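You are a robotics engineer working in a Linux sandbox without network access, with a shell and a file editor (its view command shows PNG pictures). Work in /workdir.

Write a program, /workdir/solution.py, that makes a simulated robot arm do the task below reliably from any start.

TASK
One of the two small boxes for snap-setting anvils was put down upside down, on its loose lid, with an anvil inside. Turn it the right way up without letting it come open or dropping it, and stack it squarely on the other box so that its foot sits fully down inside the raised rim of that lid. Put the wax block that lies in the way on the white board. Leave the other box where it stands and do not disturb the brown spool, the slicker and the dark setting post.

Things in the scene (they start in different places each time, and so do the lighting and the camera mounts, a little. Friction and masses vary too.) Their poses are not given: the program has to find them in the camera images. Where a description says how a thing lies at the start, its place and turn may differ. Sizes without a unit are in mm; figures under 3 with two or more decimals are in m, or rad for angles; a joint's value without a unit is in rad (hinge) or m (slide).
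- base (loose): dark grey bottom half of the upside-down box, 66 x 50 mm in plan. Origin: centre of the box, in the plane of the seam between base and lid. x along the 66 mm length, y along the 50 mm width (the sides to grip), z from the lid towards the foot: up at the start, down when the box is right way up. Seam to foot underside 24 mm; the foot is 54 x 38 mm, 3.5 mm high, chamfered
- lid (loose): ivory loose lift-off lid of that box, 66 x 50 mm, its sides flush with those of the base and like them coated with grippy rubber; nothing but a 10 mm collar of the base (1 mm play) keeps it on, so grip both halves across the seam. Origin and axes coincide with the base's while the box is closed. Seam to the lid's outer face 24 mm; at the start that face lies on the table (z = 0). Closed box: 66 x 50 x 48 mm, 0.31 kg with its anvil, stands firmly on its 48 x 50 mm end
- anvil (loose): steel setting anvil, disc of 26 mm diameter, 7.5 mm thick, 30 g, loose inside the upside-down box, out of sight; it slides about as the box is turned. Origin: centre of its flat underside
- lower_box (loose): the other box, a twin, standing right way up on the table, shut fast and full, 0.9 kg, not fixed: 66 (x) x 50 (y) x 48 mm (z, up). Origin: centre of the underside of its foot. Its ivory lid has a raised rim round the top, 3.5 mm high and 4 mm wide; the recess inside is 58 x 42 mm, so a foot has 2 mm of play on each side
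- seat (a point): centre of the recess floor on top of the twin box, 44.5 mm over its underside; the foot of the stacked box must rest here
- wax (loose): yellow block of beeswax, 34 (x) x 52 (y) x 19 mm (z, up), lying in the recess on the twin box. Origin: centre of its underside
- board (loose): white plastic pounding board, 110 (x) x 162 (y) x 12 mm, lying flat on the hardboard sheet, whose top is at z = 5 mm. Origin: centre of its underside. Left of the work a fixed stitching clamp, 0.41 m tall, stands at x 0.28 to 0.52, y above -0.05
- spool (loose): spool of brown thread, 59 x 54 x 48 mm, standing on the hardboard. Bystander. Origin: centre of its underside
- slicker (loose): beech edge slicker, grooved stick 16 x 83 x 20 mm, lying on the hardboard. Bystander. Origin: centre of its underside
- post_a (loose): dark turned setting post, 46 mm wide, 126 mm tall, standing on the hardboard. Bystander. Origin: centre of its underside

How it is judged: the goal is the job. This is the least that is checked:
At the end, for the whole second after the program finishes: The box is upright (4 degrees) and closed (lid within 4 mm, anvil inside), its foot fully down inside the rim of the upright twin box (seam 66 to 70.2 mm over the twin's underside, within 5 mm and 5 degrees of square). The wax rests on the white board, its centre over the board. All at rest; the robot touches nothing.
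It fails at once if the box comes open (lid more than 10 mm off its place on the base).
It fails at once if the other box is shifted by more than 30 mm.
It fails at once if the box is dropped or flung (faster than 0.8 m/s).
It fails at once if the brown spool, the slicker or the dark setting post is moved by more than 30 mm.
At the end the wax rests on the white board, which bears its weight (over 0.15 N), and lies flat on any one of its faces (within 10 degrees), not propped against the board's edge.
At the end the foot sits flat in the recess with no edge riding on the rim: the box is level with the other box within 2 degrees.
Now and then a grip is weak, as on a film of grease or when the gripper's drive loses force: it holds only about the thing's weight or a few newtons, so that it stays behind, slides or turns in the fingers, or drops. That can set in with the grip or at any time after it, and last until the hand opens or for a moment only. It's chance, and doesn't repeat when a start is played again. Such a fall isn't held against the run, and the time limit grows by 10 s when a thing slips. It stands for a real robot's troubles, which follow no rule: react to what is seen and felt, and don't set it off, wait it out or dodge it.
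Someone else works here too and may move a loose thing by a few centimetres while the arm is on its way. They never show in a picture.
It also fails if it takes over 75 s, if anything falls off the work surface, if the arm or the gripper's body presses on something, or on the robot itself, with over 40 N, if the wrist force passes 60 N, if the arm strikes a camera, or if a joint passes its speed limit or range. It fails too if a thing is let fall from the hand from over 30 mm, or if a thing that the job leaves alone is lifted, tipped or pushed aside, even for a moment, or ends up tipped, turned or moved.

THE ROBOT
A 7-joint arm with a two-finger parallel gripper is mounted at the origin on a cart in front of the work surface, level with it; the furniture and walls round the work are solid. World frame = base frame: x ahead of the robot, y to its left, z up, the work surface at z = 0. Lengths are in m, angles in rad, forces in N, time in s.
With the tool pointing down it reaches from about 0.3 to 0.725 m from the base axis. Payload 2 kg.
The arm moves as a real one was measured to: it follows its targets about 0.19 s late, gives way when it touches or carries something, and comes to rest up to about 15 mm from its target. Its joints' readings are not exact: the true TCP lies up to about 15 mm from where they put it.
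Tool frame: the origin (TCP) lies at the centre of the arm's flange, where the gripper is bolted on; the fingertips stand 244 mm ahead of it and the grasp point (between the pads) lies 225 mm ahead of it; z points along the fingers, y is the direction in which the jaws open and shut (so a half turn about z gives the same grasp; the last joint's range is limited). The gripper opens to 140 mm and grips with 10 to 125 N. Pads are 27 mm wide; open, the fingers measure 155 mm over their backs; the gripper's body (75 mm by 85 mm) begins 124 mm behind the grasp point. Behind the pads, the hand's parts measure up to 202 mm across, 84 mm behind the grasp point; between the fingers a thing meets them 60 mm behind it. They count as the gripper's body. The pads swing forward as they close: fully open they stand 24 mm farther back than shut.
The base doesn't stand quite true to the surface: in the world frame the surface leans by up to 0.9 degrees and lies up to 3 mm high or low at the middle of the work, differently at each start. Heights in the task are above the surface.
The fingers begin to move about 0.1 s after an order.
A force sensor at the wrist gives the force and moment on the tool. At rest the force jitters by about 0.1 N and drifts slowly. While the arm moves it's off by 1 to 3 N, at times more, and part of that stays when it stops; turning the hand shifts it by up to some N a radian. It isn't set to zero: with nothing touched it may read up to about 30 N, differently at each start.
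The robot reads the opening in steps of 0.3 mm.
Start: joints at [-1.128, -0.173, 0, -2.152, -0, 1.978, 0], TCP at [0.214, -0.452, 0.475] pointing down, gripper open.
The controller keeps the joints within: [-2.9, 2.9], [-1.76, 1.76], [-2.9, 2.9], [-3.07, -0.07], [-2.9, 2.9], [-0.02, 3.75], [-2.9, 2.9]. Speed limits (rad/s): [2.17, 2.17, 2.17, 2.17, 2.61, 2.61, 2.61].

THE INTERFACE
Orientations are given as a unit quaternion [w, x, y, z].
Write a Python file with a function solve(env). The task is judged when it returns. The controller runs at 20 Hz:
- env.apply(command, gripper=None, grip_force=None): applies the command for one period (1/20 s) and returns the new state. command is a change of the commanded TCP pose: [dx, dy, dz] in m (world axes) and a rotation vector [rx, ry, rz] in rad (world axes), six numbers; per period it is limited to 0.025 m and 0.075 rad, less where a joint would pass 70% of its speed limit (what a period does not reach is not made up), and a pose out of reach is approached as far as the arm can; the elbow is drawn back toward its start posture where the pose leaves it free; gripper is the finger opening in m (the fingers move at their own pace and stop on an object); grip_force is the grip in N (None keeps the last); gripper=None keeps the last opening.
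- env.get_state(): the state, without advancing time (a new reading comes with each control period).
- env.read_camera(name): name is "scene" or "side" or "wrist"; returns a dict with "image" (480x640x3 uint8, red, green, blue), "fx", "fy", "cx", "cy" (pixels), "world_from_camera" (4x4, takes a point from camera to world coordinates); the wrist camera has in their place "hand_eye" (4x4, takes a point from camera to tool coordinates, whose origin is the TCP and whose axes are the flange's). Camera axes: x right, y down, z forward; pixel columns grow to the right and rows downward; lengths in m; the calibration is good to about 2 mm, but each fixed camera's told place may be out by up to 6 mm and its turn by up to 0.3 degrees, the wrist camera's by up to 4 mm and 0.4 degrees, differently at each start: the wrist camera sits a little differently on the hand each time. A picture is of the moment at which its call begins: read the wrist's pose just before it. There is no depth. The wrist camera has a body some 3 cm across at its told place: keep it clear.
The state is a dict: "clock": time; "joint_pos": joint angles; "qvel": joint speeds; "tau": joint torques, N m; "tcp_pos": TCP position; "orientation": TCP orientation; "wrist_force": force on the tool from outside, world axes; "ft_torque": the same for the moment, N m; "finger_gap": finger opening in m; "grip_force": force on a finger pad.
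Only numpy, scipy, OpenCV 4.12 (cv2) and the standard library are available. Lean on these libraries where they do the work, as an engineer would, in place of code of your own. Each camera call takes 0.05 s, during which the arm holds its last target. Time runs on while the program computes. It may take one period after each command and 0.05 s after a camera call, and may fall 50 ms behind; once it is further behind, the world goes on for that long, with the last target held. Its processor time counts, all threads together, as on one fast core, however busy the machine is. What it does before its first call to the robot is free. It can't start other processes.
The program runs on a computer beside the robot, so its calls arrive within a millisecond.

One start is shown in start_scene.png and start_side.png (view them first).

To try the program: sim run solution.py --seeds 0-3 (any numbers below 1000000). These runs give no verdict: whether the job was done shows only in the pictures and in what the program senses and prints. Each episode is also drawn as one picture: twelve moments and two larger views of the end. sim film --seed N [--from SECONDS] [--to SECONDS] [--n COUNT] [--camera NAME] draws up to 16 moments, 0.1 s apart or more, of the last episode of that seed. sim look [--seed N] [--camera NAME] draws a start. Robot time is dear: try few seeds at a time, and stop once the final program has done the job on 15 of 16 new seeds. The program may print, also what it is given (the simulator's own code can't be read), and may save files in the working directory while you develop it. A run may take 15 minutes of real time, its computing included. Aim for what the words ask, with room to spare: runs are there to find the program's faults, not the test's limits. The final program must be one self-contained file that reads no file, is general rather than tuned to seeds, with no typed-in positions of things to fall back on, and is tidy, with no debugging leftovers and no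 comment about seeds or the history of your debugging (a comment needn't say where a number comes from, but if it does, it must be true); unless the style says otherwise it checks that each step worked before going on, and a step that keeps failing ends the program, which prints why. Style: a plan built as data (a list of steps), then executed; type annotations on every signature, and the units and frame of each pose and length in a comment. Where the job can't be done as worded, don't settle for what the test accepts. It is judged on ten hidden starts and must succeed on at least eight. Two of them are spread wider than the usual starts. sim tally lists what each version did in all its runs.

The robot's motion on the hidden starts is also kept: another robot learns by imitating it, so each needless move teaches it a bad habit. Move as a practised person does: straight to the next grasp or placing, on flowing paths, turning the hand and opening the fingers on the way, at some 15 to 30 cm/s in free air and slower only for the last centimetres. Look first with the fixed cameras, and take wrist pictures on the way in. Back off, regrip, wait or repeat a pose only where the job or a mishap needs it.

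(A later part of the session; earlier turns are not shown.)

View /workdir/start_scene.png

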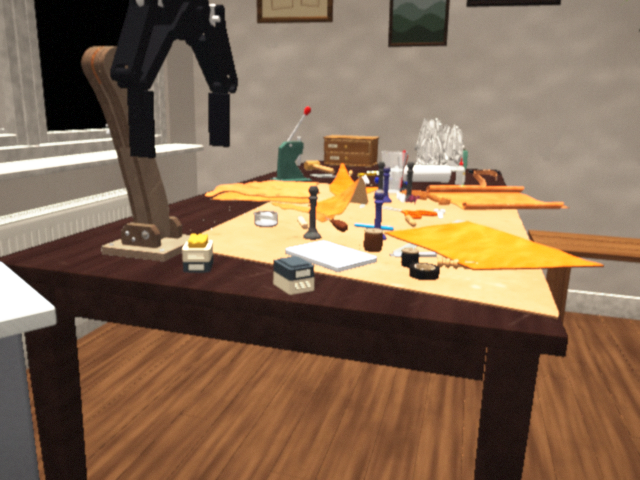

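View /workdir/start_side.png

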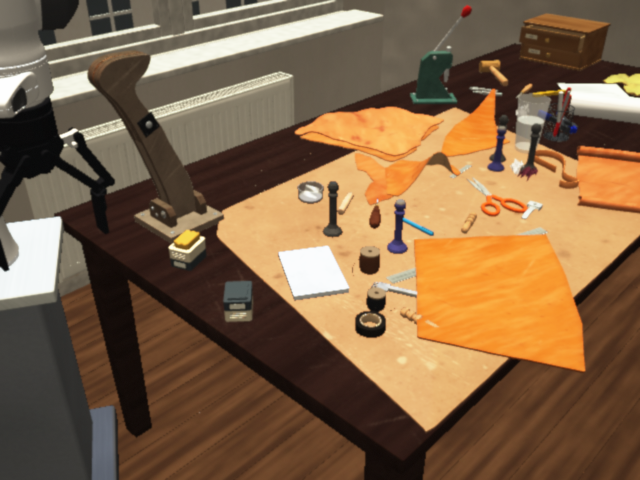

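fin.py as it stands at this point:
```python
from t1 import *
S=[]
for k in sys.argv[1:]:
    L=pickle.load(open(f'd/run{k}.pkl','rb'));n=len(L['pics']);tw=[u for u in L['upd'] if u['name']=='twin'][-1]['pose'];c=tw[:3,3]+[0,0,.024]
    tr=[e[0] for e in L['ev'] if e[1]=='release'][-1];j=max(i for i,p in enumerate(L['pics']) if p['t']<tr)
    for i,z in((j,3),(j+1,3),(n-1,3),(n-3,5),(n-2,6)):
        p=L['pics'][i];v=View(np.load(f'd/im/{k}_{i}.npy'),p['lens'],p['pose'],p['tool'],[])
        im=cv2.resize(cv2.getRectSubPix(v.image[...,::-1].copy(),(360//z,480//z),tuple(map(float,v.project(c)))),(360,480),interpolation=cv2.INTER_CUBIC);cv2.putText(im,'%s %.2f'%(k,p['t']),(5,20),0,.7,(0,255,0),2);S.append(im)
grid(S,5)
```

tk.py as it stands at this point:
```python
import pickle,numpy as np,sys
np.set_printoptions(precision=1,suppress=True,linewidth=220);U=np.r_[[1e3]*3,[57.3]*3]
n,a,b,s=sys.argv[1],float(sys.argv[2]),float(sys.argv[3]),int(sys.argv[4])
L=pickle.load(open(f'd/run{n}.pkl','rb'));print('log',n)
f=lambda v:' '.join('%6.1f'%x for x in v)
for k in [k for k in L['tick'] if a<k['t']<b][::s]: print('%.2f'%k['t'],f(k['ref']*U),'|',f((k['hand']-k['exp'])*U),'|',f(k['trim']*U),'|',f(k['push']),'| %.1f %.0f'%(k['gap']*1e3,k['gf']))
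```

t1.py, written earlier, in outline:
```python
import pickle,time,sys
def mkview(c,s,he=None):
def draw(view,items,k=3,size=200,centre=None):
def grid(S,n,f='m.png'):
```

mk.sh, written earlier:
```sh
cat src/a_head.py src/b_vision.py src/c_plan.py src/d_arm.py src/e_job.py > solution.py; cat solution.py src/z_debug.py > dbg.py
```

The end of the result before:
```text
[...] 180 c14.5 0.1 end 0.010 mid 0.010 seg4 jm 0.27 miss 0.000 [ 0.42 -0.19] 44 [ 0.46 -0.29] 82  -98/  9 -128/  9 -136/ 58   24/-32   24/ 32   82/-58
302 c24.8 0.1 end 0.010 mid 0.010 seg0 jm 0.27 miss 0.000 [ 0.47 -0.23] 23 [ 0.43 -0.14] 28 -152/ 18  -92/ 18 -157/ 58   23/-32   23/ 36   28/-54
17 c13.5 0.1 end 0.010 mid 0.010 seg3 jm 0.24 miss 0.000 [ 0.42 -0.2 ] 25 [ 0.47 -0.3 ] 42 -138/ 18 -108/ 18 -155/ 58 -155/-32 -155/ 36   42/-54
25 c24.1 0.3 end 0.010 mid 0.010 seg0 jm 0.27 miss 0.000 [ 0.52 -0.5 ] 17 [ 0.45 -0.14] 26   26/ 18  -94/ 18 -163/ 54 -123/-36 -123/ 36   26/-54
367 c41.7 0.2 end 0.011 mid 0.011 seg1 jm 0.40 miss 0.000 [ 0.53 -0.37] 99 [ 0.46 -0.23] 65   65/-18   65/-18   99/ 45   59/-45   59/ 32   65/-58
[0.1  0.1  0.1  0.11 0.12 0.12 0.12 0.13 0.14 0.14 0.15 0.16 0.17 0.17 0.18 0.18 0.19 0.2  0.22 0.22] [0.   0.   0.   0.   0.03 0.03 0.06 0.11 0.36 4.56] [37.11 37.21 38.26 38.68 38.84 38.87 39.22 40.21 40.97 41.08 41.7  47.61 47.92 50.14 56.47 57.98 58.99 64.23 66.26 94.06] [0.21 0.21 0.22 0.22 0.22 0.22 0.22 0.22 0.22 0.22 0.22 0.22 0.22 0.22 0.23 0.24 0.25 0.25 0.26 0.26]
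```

```bash
cd /workdir; sh mk.sh; sim run dbg.py --seeds 8-10
```

```text
seed 8: ran (28.37 s, 0.37 s of it while the program computed)
  peaks (forces smoothed over 0.04 s; joint_speed as a share of its limit): {'wrist_N': 5.42, 'joint_speed': 0.5}; upsets: ['board was moved 16 mm at 4.4 s']
  printed:
    0.28 pick wax  -108/18 
    3.21 place wax board -108/18 
    5.96 release  
    6.21 pick box  -118/58 
       changed 0 gap 45.2 l0 -15.3 bite -14.8
    10.71 place box table 2/-32 
    15.66 release  
    15.86 pick box  2/40 
       changed 0 gap 45.8 l0 18.4 bite -12.5
    20.27 place box twin 72/-50 
    25.62 release  [-0.2 -1.7 -1.2 -0.2  0.5 -0.2]
    25.82 withdraw  
    Done: the wax is on the board and the box is stacked.
    end 26.9 open -0.0 wax on board [-40.  15.  29.] [-0.7 -0.8 -0.9  0.   0.1  1.1]
    log 15
seed 9: ran (33.81 s, 0.91 s of it while the program computed)
  peaks (forces smoothed over 0.04 s; joint_speed as a share of its limit): {'wrist_N': 5.41, 'joint_speed': 0.52}; upsets: ['board was moved 22 mm at 4.4 s']
  printed:
    0.34 pick wax  -104/18 
    3.38 place wax board -104/18 
    5.97 release  
    6.22 pick box  -117/54 
       changed 0 gap 45.5 l0 -16.0 bite -12.1
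    11.57 place box table 3/-36 
    At 12.3 s: the box is slipping.
    12.27 put_down  
    12.27 place box table -115/61 
    13.57 release  
    13.82 pick box  -116/50 
       changed 0 gap 45.5 l0 -18.1 bite -11.5
    16.27 place box table 4/-40 
    21.77 release  
    21.98 pick box  4/36 
       changed 0 gap 45.5 l0 16.0 bite -11.8
    26.09 place box twin 75/-54 
    31.00 release  [ 0.  -0.9 -1.  -0.1  0.6 -0.3]
    31.20 withdraw  
    Done: the wax is on the board and the box is stacked.
    end 32.3 open 0.0 wax on board [-1. -1. 27.] [-0.7 -0.1 -0.8 -0.2  0.2  0.8]
    log 16
seed 10: ran (27.32 s, 0.47 s of it while the program computed)
  peaks (forces smoothed over 0.04 s; joint_speed as a share of its limit): {'wrist_N': 6.07, 'joint_speed': 0.48}
  printed:
    0.41 pick wax  -114/18 
    3.39 place wax board -114/18 
    5.74 release  
    5.99 pick box  -135/58 
       changed 0 gap 45.2 l0 -15.3 bite -14.3
    10.14 place box table 25/-32 
    15.99 release  
    16.19 pick box  25/32 
       changed 0 gap 45.2 l0 15.7 bite -15.4
    19.69 place box twin 66/-58 
    24.54 release  [-0.2 -1.2 -0.2 -0.   0.4 -0.1]
    24.74 withdraw  
    Done: the wax is on the board and the box is stacked.
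    end 25.8 open -0.0 wax on board [-40.  15.  31.] [-0.8 -0.7 -0.   0.2 -0.4  0.6]
    log 14
seed 8 drawn, picture: /workdir/pics/film_31_8.png
seed 9 drawn, picture: /workdir/pics/film_31_9.png
seed 10 drawn, picture: /workdir/pics/film_31_10.png
3 run
```

View /workdir/pics/film_31_8.png

```bash
cd /workdir; python3 fin.py 15 16 14; python3 tk.py 16 11.3 12.8 2; python3 tk.py 15 15.8 25.7 5
```

View /workdir/m.png

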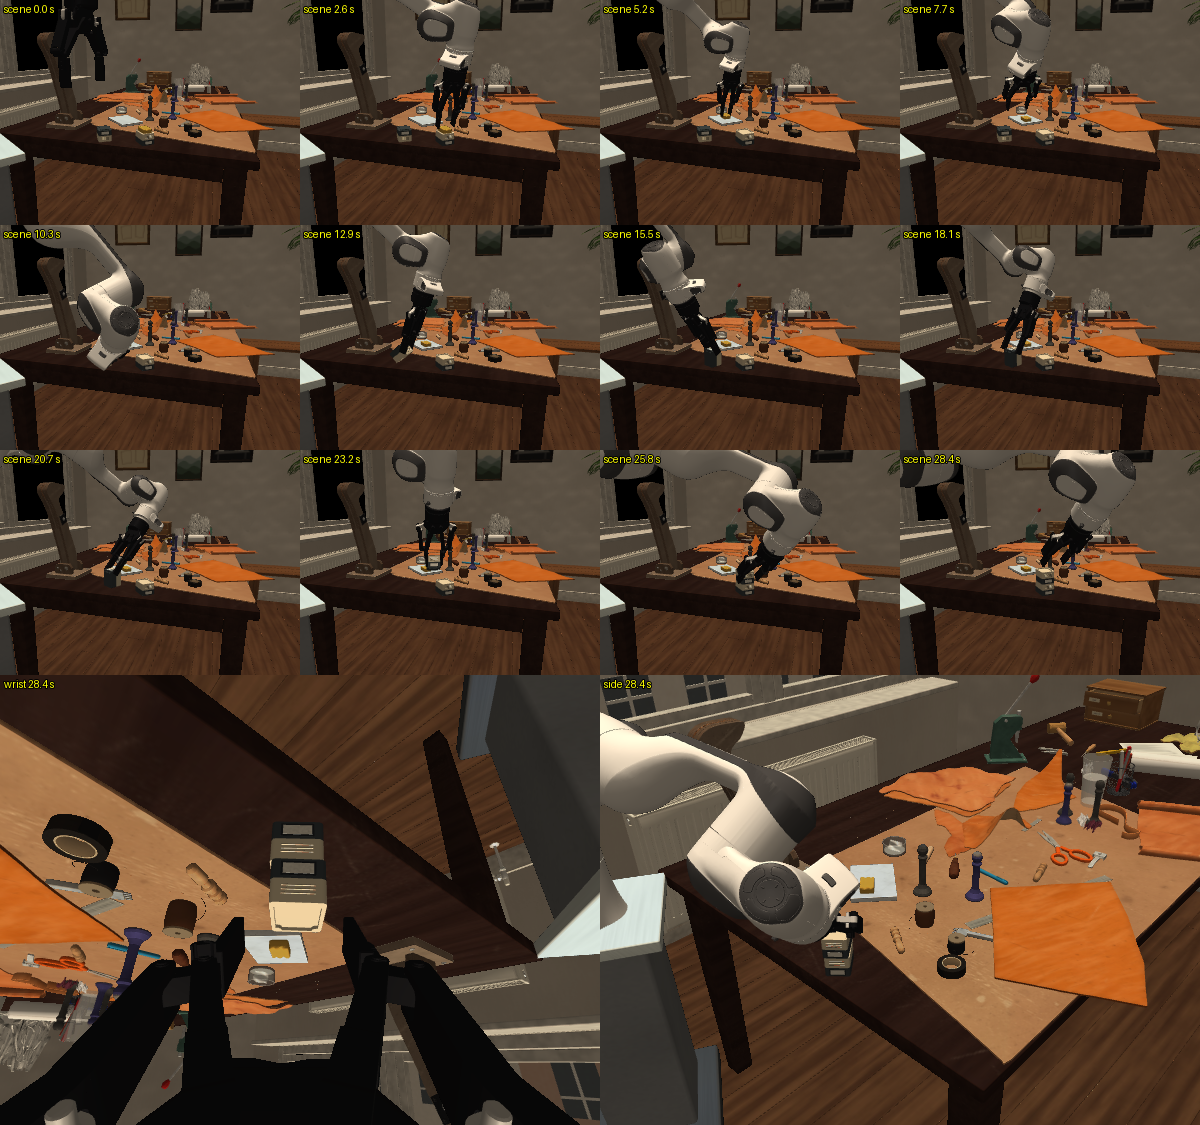

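```text
log 16
11.32  489.8 -408.4   28.7 -116.0   54.0    0.0 |   -0.3    0.4   -2.6   -0.1    0.0   -0.2 |   -1.0   -1.2   -0.1   -0.1   -0.2   -0.4 |   -0.3   -0.1   -3.5 | 45.5 99
11.42  489.8 -408.4   28.7 -116.0   54.0    0.0 |    0.4   -0.7   -2.7   -0.1   -0.1    0.0 |   -1.1   -1.2    0.4   -0.1   -0.2   -0.4 |   -0.2   -0.5   -3.5 | 45.5 99
11.52  489.8 -408.4   28.7 -116.0   54.0    0.0 |    0.6   -1.0   -2.2   -0.0   -0.2    0.1 |   -1.1   -1.1    0.7   -0.0   -0.2   -0.4 |    0.1   -0.5   -2.4 | 45.5 99
11.67  489.8 -408.4   29.8 -116.0   54.0    0.0 |    0.7   -0.4   -1.2   -0.0   -0.2    0.0 |   -1.2   -1.1    0.9   -0.0   -0.2   -0.3 |   -0.4   -0.3   -0.4 | 45.5 99
11.77  489.8 -408.4   35.5 -116.0   54.0    0.0 |    0.6   -0.1   -1.3   -0.0   -0.1   -0.0 |   -1.3   -1.1    1.0   -0.0   -0.2   -0.3 |    0.1   -0.1   -0.6 | 45.5 99
11.87  489.8 -408.4   45.9 -116.0   54.0   -0.0 |    0.8   -0.3   -2.6   -0.1   -0.1    0.0 |   -1.4   -1.1    1.1    0.0   -0.2   -0.3 |   -0.3   -0.0   -0.4 | 45.5 99
12.02  489.8 -408.3   56.4 -115.8   53.9   -0.0 |    1.5   -1.1   -2.5   -0.0   -0.0    0.2 |   -1.4   -1.1    1.4    0.0   -0.2   -0.3 |    0.4   -0.2    0.8 | 45.5 91
12.12  489.7 -408.0   63.7 -115.4   53.6   -0.0 |    1.1   -1.4   -1.4    0.0   -0.1    0.2 |   -1.5   -1.0    1.5    0.0   -0.2   -0.3 |   -0.4    0.9   -1.1 | 44.9 101
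12.22  489.7 -407.4   66.5 -114.3   52.8   -0.0 |    0.8   -1.6   -0.8    0.1   -0.2    0.2 |   -1.5   -1.0    1.5    0.0   -0.2   -0.3 |   -0.0   -0.3   -0.4 | 44.9 101
12.37  489.7 -408.4   58.4 -115.5   54.5   -0.1 |    0.6   -0.4    2.9    1.0   -0.7    0.4 |   -1.4   -1.0    0.8    0.0   -0.2   -0.4 |    0.2    0.9    1.7 | 44.9 101
12.47  489.4 -409.4   53.1 -115.6   57.2   -0.2 |    0.5    0.5    2.2    0.8   -0.8    0.3 |   -1.5   -1.0    0.5    0.1   -0.2   -0.4 |   -0.3    1.6    2.1 | 44.9 101
12.57  489.1 -410.7   46.6 -115.8   60.4   -0.4 |   -0.1    1.8    1.4    0.1   -0.9   -0.2 |   -1.6   -1.1    0.4    0.1   -0.2   -0.4 |    0.4    0.6    1.2 | 44.9 101
12.72  489.0 -410.9   41.7 -115.8   60.9   -0.4 |    0.7    2.0    2.1    0.7   -0.2    0.2 |   -1.7   -1.2    0.2    0.1   -0.2   -0.4 |    0.8    0.7    0.2 | 44.9 101
log 15
15.81  434.6 -262.5   66.6    2.1  -30.3   -0.3 |    1.4   -1.1    2.3    0.2   -0.4   -0.3 |   -1.6   -0.7    1.9   -0.0   -0.2   -0.2 |   -1.2   -0.5    4.2 | 55.3 0
16.11  434.8 -262.3   66.6    2.1  -29.0   -0.3 |    1.8   -1.2    1.3    0.3   -0.2   -0.3 |   -2.1   -0.7    1.3    0.1   -0.1   -0.2 |    0.3   -0.6    1.0 | 79.9 0
16.41  435.5 -262.3   66.6    2.1  -22.0   -0.3 |   -1.5    0.2   -1.5   -0.1    0.2    0.2 |   -2.0   -0.5    1.3    0.1   -0.1   -0.2 |    0.2    0.1   -0.5 | 79.9 0
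16.71  436.3 -262.4   66.8    2.1  -15.5   -0.2 |    1.0   -2.0    1.4   -0.0   -0.5   -0.4 |   -2.0   -0.5    1.4    0.1   -0.1   -0.2 |    0.3    0.3    0.3 | 79.9 0
16.96  437.4 -262.5   67.1    2.0   -8.3   -0.2 |    1.1    2.3    0.9    0.2   -0.5    0.4 |   -2.0   -0.5    1.3    0.1   -0.1   -0.2 |    0.5    0.7    0.2 | 79.9 0
17.26  439.5 -262.7   67.6    1.9    2.9   -0.2 |   -0.7    4.6    1.9    0.2   -0.5    0.8 |   -2.0   -0.6    1.3    0.1   -0.0   -0.2 |   -0.4    0.6    0.6 | 79.9 0
17.56  441.9 -263.1   68.1    1.8   16.5   -0.1 |    0.3    1.4    3.6    0.0   -0.5    0.5 |   -1.9   -0.6    1.2    0.1   -0.0   -0.2 |    0.3   -1.3   -0.4 | 79.9 0
17.92  444.3 -264.2   67.2    1.7   30.2   -0.0 |    4.5   -0.8   -1.1   -0.0   -0.9    0.1 |   -1.9   -0.5    1.2    0.0   -0.0   -0.2 |    0.8   -0.4   -2.2 | 79.9 0
18.27  445.3 -264.7   66.8    1.6   38.0   -0.0 |    3.8   -0.2    1.7   -0.0   -0.9   -0.0 |   -1.8   -0.5    1.1    0.0    0.0   -0.2 |    1.4   -1.5   -1.0 | 79.9 0
18.57  444.6 -265.9   66.0    1.5   40.0    0.0 |    1.6   -0.3   -0.5   -0.0   -0.3    0.1 |   -1.7   -0.5    0.8    0.0   -0.0   -0.2 |    0.4   -0.2    0.2 | 79.9 0
18.87  444.1 -266.2   66.2    1.4   40.0    0.0 |   -3.4    0.6   -1.7   -0.1    0.3    0.2 |   -1.8   -0.3    1.9   -0.0    0.1   -0.2 |   -0.9    0.6   -0.8 | 79.9 0
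19.17  444.0 -266.2   66.3    1.3   40.0    0.0 |    0.8    0.4    1.8   -0.0   -0.2   -0.1 |   -1.3   -0.1    1.9   -0.0    0.1   -0.1 |   -1.0    0.3    0.2 | 79.9 0
19.42  444.0 -266.2   66.3    1.3   40.0    0.0 |    0.9   -0.2    2.1   -0.1   -0.0   -0.2 |   -1.4   -0.3    1.3   -0.0    0.1   -0.1 |    0.5    0.8    2.5 | 45.8 99
19.72  444.0 -266.2   69.3    1.3   40.0    0.0 |    1.1   -0.3    1.6   -0.1   -0.1   -0.2 |   -1.6   -0.4    0.8    0.0    0.1   -0.2 |    0.5    0.6    0.4 | 45.8 99
19.97  444.0 -266.2   72.8    1.3   40.0    0.0 |    0.5   -0.4   -2.1    0.1    0.0   -0.1 |   -1.9   -0.5    0.7    0.1    0.2   -0.2 |   -0.5   -0.4   -3.4 | 45.8 99
20.22  444.0 -266.2   72.8    1.3   40.0    0.0 |    0.1   -0.1   -1.4    0.0    0.1   -0.0 |   -2.1   -0.5    1.7    0.1    0.1   -0.2 |   -0.7   -0.4   -4.6 | 45.8 99
20.52  444.0 -266.2   85.3    1.3   40.0    0.0 |   -0.3    0.2   -1.0    0.0    0.1    0.0 |   -2.1   -0.6    1.9    0.1    0.1   -0.2 |   -0.5   -0.4   -1.1 | 45.8 99
20.82  444.0 -266.2  130.4    1.6   39.8   -0.0 |   -0.0   -1.2   -0.8    0.1    0.2    0.1 |   -2.1   -0.5    2.1    0.1    0.1   -0.2 |   -0.0   -0.2   -0.7 | 45.8 99
21.12  444.1 -266.4  167.3    4.3   36.3   -0.0 |    1.6   -0.3   -0.5    0.1   -0.1    0.0 |   -2.2   -0.5    2.2    0.1    0.1   -0.2 |   -0.5    0.7    0.3 | 45.8 99
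21.42  445.1 -269.0  164.1   11.4   27.3   -0.1 |    2.7   -1.8   -1.1   -0.1   -0.1    0.0 |   -2.3   -0.5    2.2    0.1    0.1   -0.2 |   -0.2    0.0    0.5 | 45.8 99
21.72  448.3 -277.7  154.7   21.8   14.3   -0.1 |    3.5   -2.3    0.6   -0.1    0.7   -0.1 |   -2.3   -0.4    2.2    0.1    0.1   -0.2 |    0.4    1.7   -0.5 | 45.5 100
21.97  453.5 -291.7  145.8   31.7    1.8   -0.2 |   -0.7    1.1    1.4   -0.2    0.2    0.4 |   -2.3   -0.4    2.2    0.1    0.1   -0.2 |   -0.7    0.7   -0.0 | 45.5 100
22.27  458.6 -305.9  139.8   38.9   -7.1   -0.5 |   -2.7    1.3   -0.3   -0.1    0.3    0.4 |   -2.3   -0.4    2.2    0.1    0.1   -0.2 |   -0.1   -0.1    0.1 | 45.5 100
22.57  463.6 -320.2  134.2   45.2  -14.8   -0.7 |   -3.1    1.9    1.4   -0.1    0.2    0.3 |   -2.3   -0.5    2.2    0.1    0.1   -0.2 |    1.0    1.3   -0.0 | 45.5 100
22.87  469.6 -339.0  127.4   52.3  -23.6   -0.9 |   -2.1   -1.4   -0.2   -0.3    0.7   -0.2 |   -2.3   -0.5    2.1    0.1    0.1   -0.2 |    0.7   -0.5    0.1 | 45.5 100
23.17  478.1 -366.4  117.8   61.2  -34.7   -1.0 |   -4.0    0.5    3.8   -0.4    0.8    0.6 |   -2.3   -0.6    2.1    0.1    0.0   -0.2 |   -1.0   -1.0    1.0 | 45.5 100
23.47  484.2 -387.7  110.0   67.1  -42.2   -0.8 |   -1.8    3.3    0.8   -0.5    0.7    0.6 |   -2.3   -0.6    2.0    0.1    0.0   -0.2 |    0.1   -0.9    0.5 | 45.5 100
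23.72  487.1 -399.8  100.4   70.1  -46.1   -0.4 |    0.2    1.1    1.4   -0.3    0.2    0.1 |   -2.3   -0.7    2.0    0.1    0.0   -0.2 |    0.1   -0.0    0.1 | 45.5 100
24.02  488.8 -406.7   85.4   71.4  -48.4   -0.1 |   -0.2    0.3    1.7    0.0    0.3    0.2 |   -2.3   -0.8    1.8    0.1    0.0   -0.2 |   -0.5   -0.7    0.4 | 45.5 100
24.32  489.1 -407.0   78.7   71.4  -48.5    0.1 |    1.1   -1.6   -4.8    0.2    0.2   -0.5 |   -2.6   -1.1    1.7    0.2    0.0   -0.2 |    0.6   -0.3   -0.7 | 45.5 100
24.62  489.5 -406.1   77.4   71.3  -48.2    0.2 |    0.4   -0.2    0.5   -0.0    0.1   -0.1 |   -2.3   -0.8    2.9    0.3    0.0   -0.2 |    0.6    1.2    0.2 | 45.5 100
24.92  489.6 -405.8   71.4   71.1  -48.1    0.3 |   -1.7    0.5    0.3   -0.1    0.1    0.3 |   -2.4   -1.1    2.4    0.3   -0.0   -0.2 |   -0.1   -0.1    0.4 | 45.5 100
25.22  489.8 -405.6   65.3   71.1  -48.0    0.2 |   -1.2    0.7    2.0    0.1    0.1    0.1 |   -2.0   -1.2    2.1    0.3   -0.1   -0.2 |    0.1    0.2    0.0 | 45.5 100
25.47  489.9 -405.4   59.7   71.0  -47.9    0.2 |   -1.3    0.4    5.7    0.2   -0.3   -0.1 |   -1.8   -1.3    1.0    0.3   -0.1   -0.3 |   -1.0   -0.6    4.0 | 45.5 100
```

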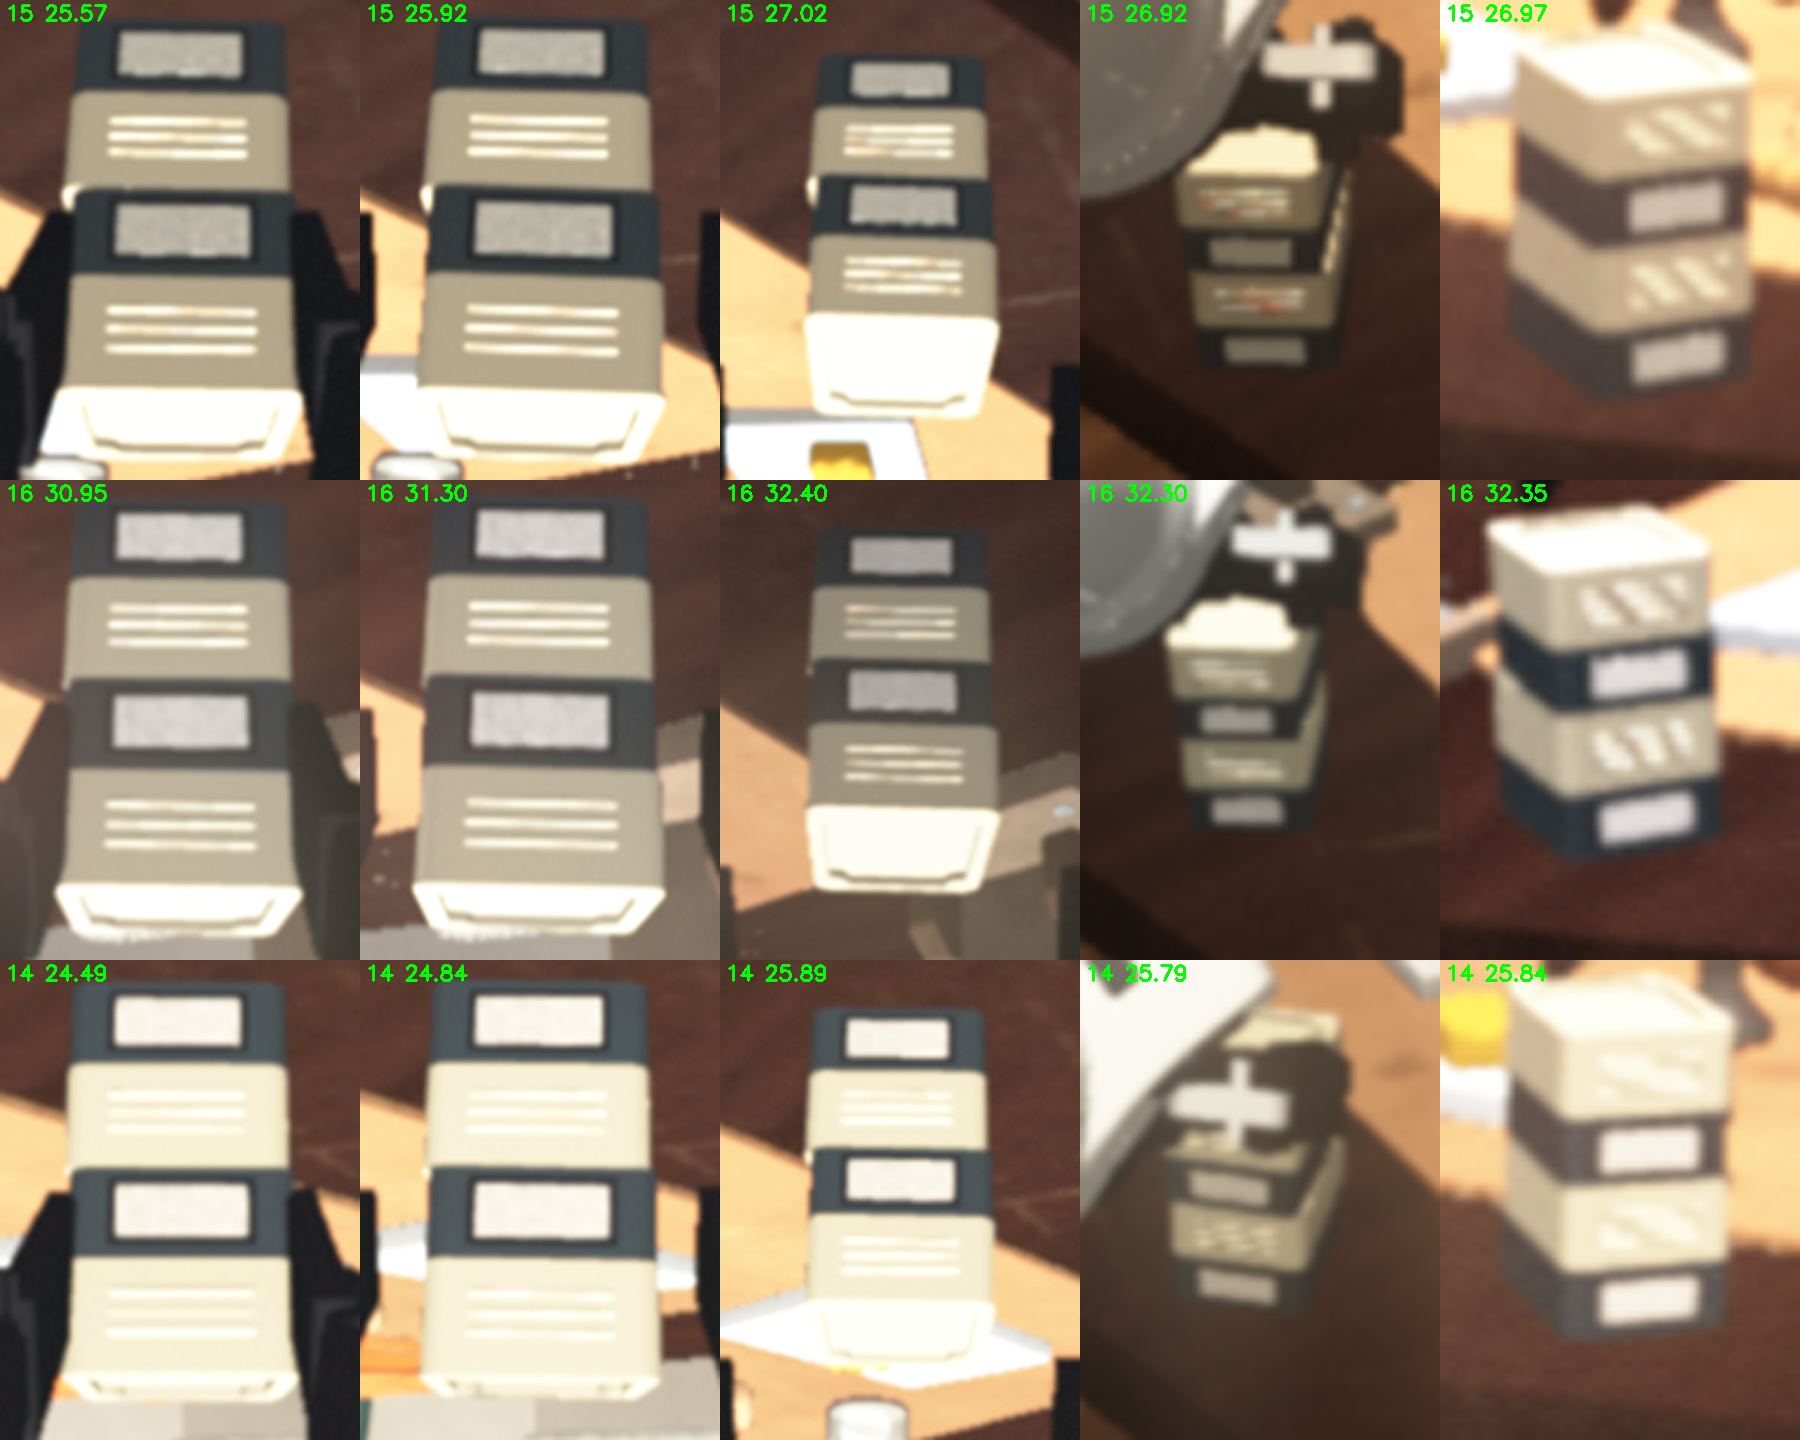

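```bash
cd /workdir; cat > la.py <<'E'
from t1 import *
np.set_printoptions(precision=1,suppress=True,linewidth=220,formatter={'float':lambda v:'%5.1f'%v})
for k in eval(sys.argv[1]):
    L=pickle.load(open(f'd/run{k}.pkl','rb'));tr=[e[0] for e in L['ev'] if e[1]=='release'][-1]
    T=[t for t in L['tick'] if tr-1.6<t['t']<=tr+.01];R=about('z',T[-1]['ref'][3])
    print(k,(T[-1]['ref'][3:]/DEG))
    E=np.array([(t['hand']-t['exp'])[:3]@R for t in T])*1e3;G=np.array([(t['exp']-T[-1]['exp'])[:3]@R for t in T])*1e3
    print('  ex',E[:,0]);print('  ey',E[:,1]);print('  ez',E[:,2]);print('  gy',G[:,1]);print('  gz',G[:,2])
    for i,p in enumerate(L['pics']):
        u={u['name']:u for u in L['upd'] if u['pic']==i}
        if tr-1.6<p['t']<tr and len(u)==2: print('     %.2f'%(p['t']-tr),(u['box']['pose'][:3,3]-u['twin']['pose'][:3,3])@R*1e3-[0,0,44.5],(u['box']['found'][0][0][:3,3]-u['twin']['found'][0][0][:3,3])@R*1e3-[0,0,44.5])
E
python3 la.py "12,13,14,15,16"
```

```text
12 [ 32.5 -52.1   0.0]
  ex [  0.3   0.7   0.8   0.4   0.2   0.9   0.9   0.8   0.4  -0.1  -0.6  -0.9  -0.8  -0.6  -0.4  -0.1   0.2   0.7   0.7   0.6   0.5   0.3   0.1  -0.1  -0.0  -0.1  -0.1   0.0]
  ey [  1.1   0.0  -0.6  -1.3  -1.6  -1.5  -0.6   0.1   0.6   0.7   0.4  -0.4  -0.6  -0.6  -0.6  -0.5  -0.5  -0.3  -0.0   0.3   0.6   1.0   1.1   0.8   0.6   0.4   0.3   0.3]
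  ez [  0.8   1.1   1.2   1.1   1.2   2.6   1.5   0.9   0.0  -0.7  -1.1  -0.7  -0.4  -0.0   0.4   0.7   0.9   1.6   1.4   1.3   1.2   1.0   0.9   0.9   0.7   1.1   2.1   2.2]
  gy [-20.3 -17.2 -14.3 -11.8  -9.7  -6.2  -5.1  -3.9  -2.9  -2.2  -1.7  -1.0  -0.8  -0.7  -0.5  -0.4  -0.3  -0.2  -0.2  -0.1  -0.1  -0.1  -0.1  -0.1  -0.0  -0.0   0.0   0.0]
  gz [ 36.6  35.9  35.0  33.7  31.9  26.4  24.4  21.8  19.6  17.7  16.2  13.6  12.7  12.0  11.5  11.1  10.8   9.4   8.8   7.9   6.9   6.0   5.0   2.8   2.1   1.0   0.0   0.0]
     -1.40 [ -1.6 -12.7  30.2] [ -1.0 -12.8  30.2]
     -1.05 [ -1.0  -1.4  13.3] [ -0.6  -1.5  13.3]
     -0.70 [ -0.4  -1.0  10.0] [ -0.4  -1.0  10.2]
     -0.35 [ -0.5   0.9   4.3] [ -0.7   0.8   4.5]
     -0.05 [ -0.7   0.1   0.7] [ -1.4   0.2   1.2]
13 [ 39.8 -56.9   0.2]
  ex [ -0.8  -0.8  -0.6  -0.3   0.2   0.7   1.3   1.1   0.6   0.1  -0.5  -0.9  -0.7  -0.2   0.3   0.6   0.7   0.7   0.2  -0.1  -0.2  -0.2  -0.3  -0.2  -0.2  -0.2  -0.2]
  ey [ -0.8  -1.1  -0.8  -0.3   0.2   0.7   1.5   1.7   1.9   2.0   1.9   1.6   0.9   0.6   0.5   0.5   0.4   0.3   0.3   0.5   0.7   0.5   0.6   0.6   0.6   0.6   0.6]
  ez [ -1.9  -1.4  -0.4   0.1   0.6   0.9   1.4   1.1   0.6   0.1  -0.2  -0.4   0.0   0.4   0.7   1.1   1.3   1.3   1.1   0.5   0.5   1.6   2.7   3.5   5.6   6.2   6.1]
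  gy [ -0.3  -0.5  -0.5  -0.3  -0.2  -0.1  -0.0   0.0   0.1   0.1   0.1   0.1   0.1   0.1   0.1   0.1   0.1   0.1   0.1   0.1   0.1   0.0   0.0   0.0   0.0   0.0   0.0]
  gz [ 19.5  18.4  17.0  16.0  15.2  14.7  13.0  12.4  11.9  11.6  11.4  11.3  11.2  11.2  11.1  10.8  10.3   9.5   7.6   6.9   5.9   4.9   3.9   2.9   0.7   0.0   0.0]
     -1.30 [  0.4   0.5  10.4] [  1.2   0.6  10.2]
     -0.95 [ -1.1   1.6   6.0] [ -0.5   1.7   5.9]
     -0.60 [  0.4   0.4   5.8] [  0.8   0.6   5.8]
     -0.25 [ -0.6   0.5   1.9] [ -1.1   0.8   2.2]
     -0.05 [ -0.6   0.5   1.8] [ -0.7   0.9   2.0]
14 [ 63.4 -57.6   1.2]
  ex [  0.8   0.5   0.9   1.3   1.1  -0.4  -1.1  -1.3  -1.0  -0.5   0.2   1.1   1.0   0.5   0.1  -0.4  -0.8  -0.9  -0.5   0.0   0.5   0.7   0.5   0.4   0.3   0.3   0.1   0.1]
  ey [ -1.0  -1.9  -2.3  -2.3  -1.5  -0.2  -0.3  -0.6  -1.0  -1.2  -1.1  -0.3   0.2   0.8   1.5   2.0   2.0   1.2   0.8   0.7   0.8   0.9   0.9   0.9   0.9   1.0   1.0   1.0]
  ez [  3.1   2.7   2.8   2.0   0.2  -4.1  -5.5  -5.4  -4.0  -2.3  -0.3   2.5   3.0   3.3   3.2   2.8   2.0   0.5  -0.3  -0.4  -0.2   0.6   1.6   3.7   4.4   5.3   6.3   6.2]
  gy [  6.1   4.8   3.4   2.3   1.5   0.6   0.4   0.3   0.2   0.2   0.2   0.2   0.2   0.2   0.2   0.2   0.1   0.1   0.1   0.1   0.1   0.1   0.1   0.1   0.1   0.0   0.0   0.0]
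  gz [ 38.4  35.3  31.5  27.9  25.2  21.3  20.1  19.0  17.9  17.2  16.6  15.9  15.8  15.0  14.1  13.2  12.2  10.1   9.3   8.3   7.2   6.1   5.1   2.9   2.1   1.0   0.0   0.0]
     -1.40 [  3.1  -1.1  17.5] [  2.8  -1.0  17.6]
     -1.05 [  0.2  -1.5   9.2] [  0.0  -0.8   9.3]
     -0.70 [ -0.7   1.9   7.6] [ -1.3   2.2   7.9]
     -0.35 [  0.6   0.7   0.2] [  0.0   1.3   0.4]
     -0.05 [  0.3   0.7   0.2] [ -0.1   1.3   0.5]
15 [ 71.0 -48.0   0.2]
  ex [  0.7   1.7   1.2  -0.1  -1.2  -1.6  -2.0  -1.4  -0.6  -0.0   0.4   0.7   0.7   0.2  -0.0  -0.3  -0.4  -0.3  -0.2   0.3   0.5   0.3   0.2   0.1  -0.0  -0.1]
  ey [  1.1   0.4  -0.6  -1.8  -1.6  -0.4   0.6   0.5  -0.0  -0.5  -0.6  -0.3   0.4   1.4   1.8   1.7   1.7   1.7   1.7   1.4   1.2   1.2   1.3   1.3   1.4   1.5]
  ez [  1.6   1.0  -0.9  -3.0  -4.8  -5.7  -5.4  -2.4  -0.8   0.5   1.3   1.4   1.3   0.8   0.3   0.2   0.4   0.8   1.3   2.0   1.7   2.8   3.8   4.7   5.7   6.6]
  gy [  3.4   1.4   0.9   0.6   0.4   0.3   0.2   0.2   0.2   0.2   0.1   0.1   0.1   0.1   0.1   0.1   0.1   0.1   0.1   0.1   0.1   0.0   0.0   0.0   0.0   0.0]
  gz [ 31.7  25.1  23.1  21.2  19.6  18.4  17.4  16.1  15.7  15.3  15.1  14.9  14.4  12.8  12.2  11.2  10.2   9.2   8.2   6.0   5.2   4.2   3.1   2.1   1.0   0.0]
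     -1.55 [  5.6   3.3  25.9] [  5.2   3.4  26.6]
     -1.20 [ -2.6   0.3   6.0] [ -3.2   0.8   6.4]
     -0.85 [  0.8   0.2   9.9] [  0.6   0.7  10.3]
     -0.50 [ -0.1   1.6   3.9] [ -0.8   2.1   4.6]
     -0.15 [  0.5   1.2   1.2] [  0.4   1.4   1.2]
     -0.05 [  0.4   1.3   1.2] [  0.2   1.6   1.4]
16 [ 75.0 -53.0   0.9]
  ex [ -1.8  -2.7  -2.9  -1.3  -0.3  -0.1   0.1  -0.1  -0.4  -0.7  -0.8  -0.5  -0.3  -0.1   0.2   0.2   0.1  -0.2  -0.4  -0.5  -0.4  -0.4  -0.4  -0.4  -0.3  -0.3  -0.3]
  ey [  3.3   2.0   1.1   0.2   0.1  -0.7  -1.0  -0.8  -0.2   0.8   0.8   0.6   0.5   0.6   0.9   1.2   1.2   0.9   0.6   0.5   0.5   0.5   0.5   0.5   0.6   0.6   0.6]
  ez [  1.4   0.7   0.0   0.3  -1.2  -1.6  -2.1  -2.5  -2.5  -1.3  -0.8  -0.1   0.6   1.3   1.8   1.8   1.1   0.5   0.1  -0.0   0.1   1.5   2.2   3.1   4.0   5.0   4.9]
  gy [-23.6 -19.8 -16.4 -10.7  -8.9  -6.8  -5.0  -3.6  -2.5  -1.1  -0.7  -0.4  -0.2  -0.1   0.0   0.1   0.1   0.1   0.1   0.1   0.1   0.1   0.1   0.0   0.0   0.0   0.0]
  gz [ 42.7  41.3  39.8  35.2  33.4  30.1  27.0  24.2  21.8  18.0  16.9  15.9  14.9  13.9  12.9  10.8  10.0   9.0   7.9   6.9   5.9   3.7   2.9   1.9   1.0   0.0   0.0]
     -1.45 [-13.8 -19.4  31.5] [-12.5 -19.6  31.4]
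     -1.10 [ -0.8  -3.7  14.7] [  0.3  -2.8  14.1]
     -0.75 [  0.7   0.6  10.9] [  0.7   1.4  11.2]
     -0.40 [  0.4   0.3   1.9] [  0.7   1.1   2.0]
     -0.05 [  0.5   0.3   1.0] [  0.9   1.4   1.0]
```

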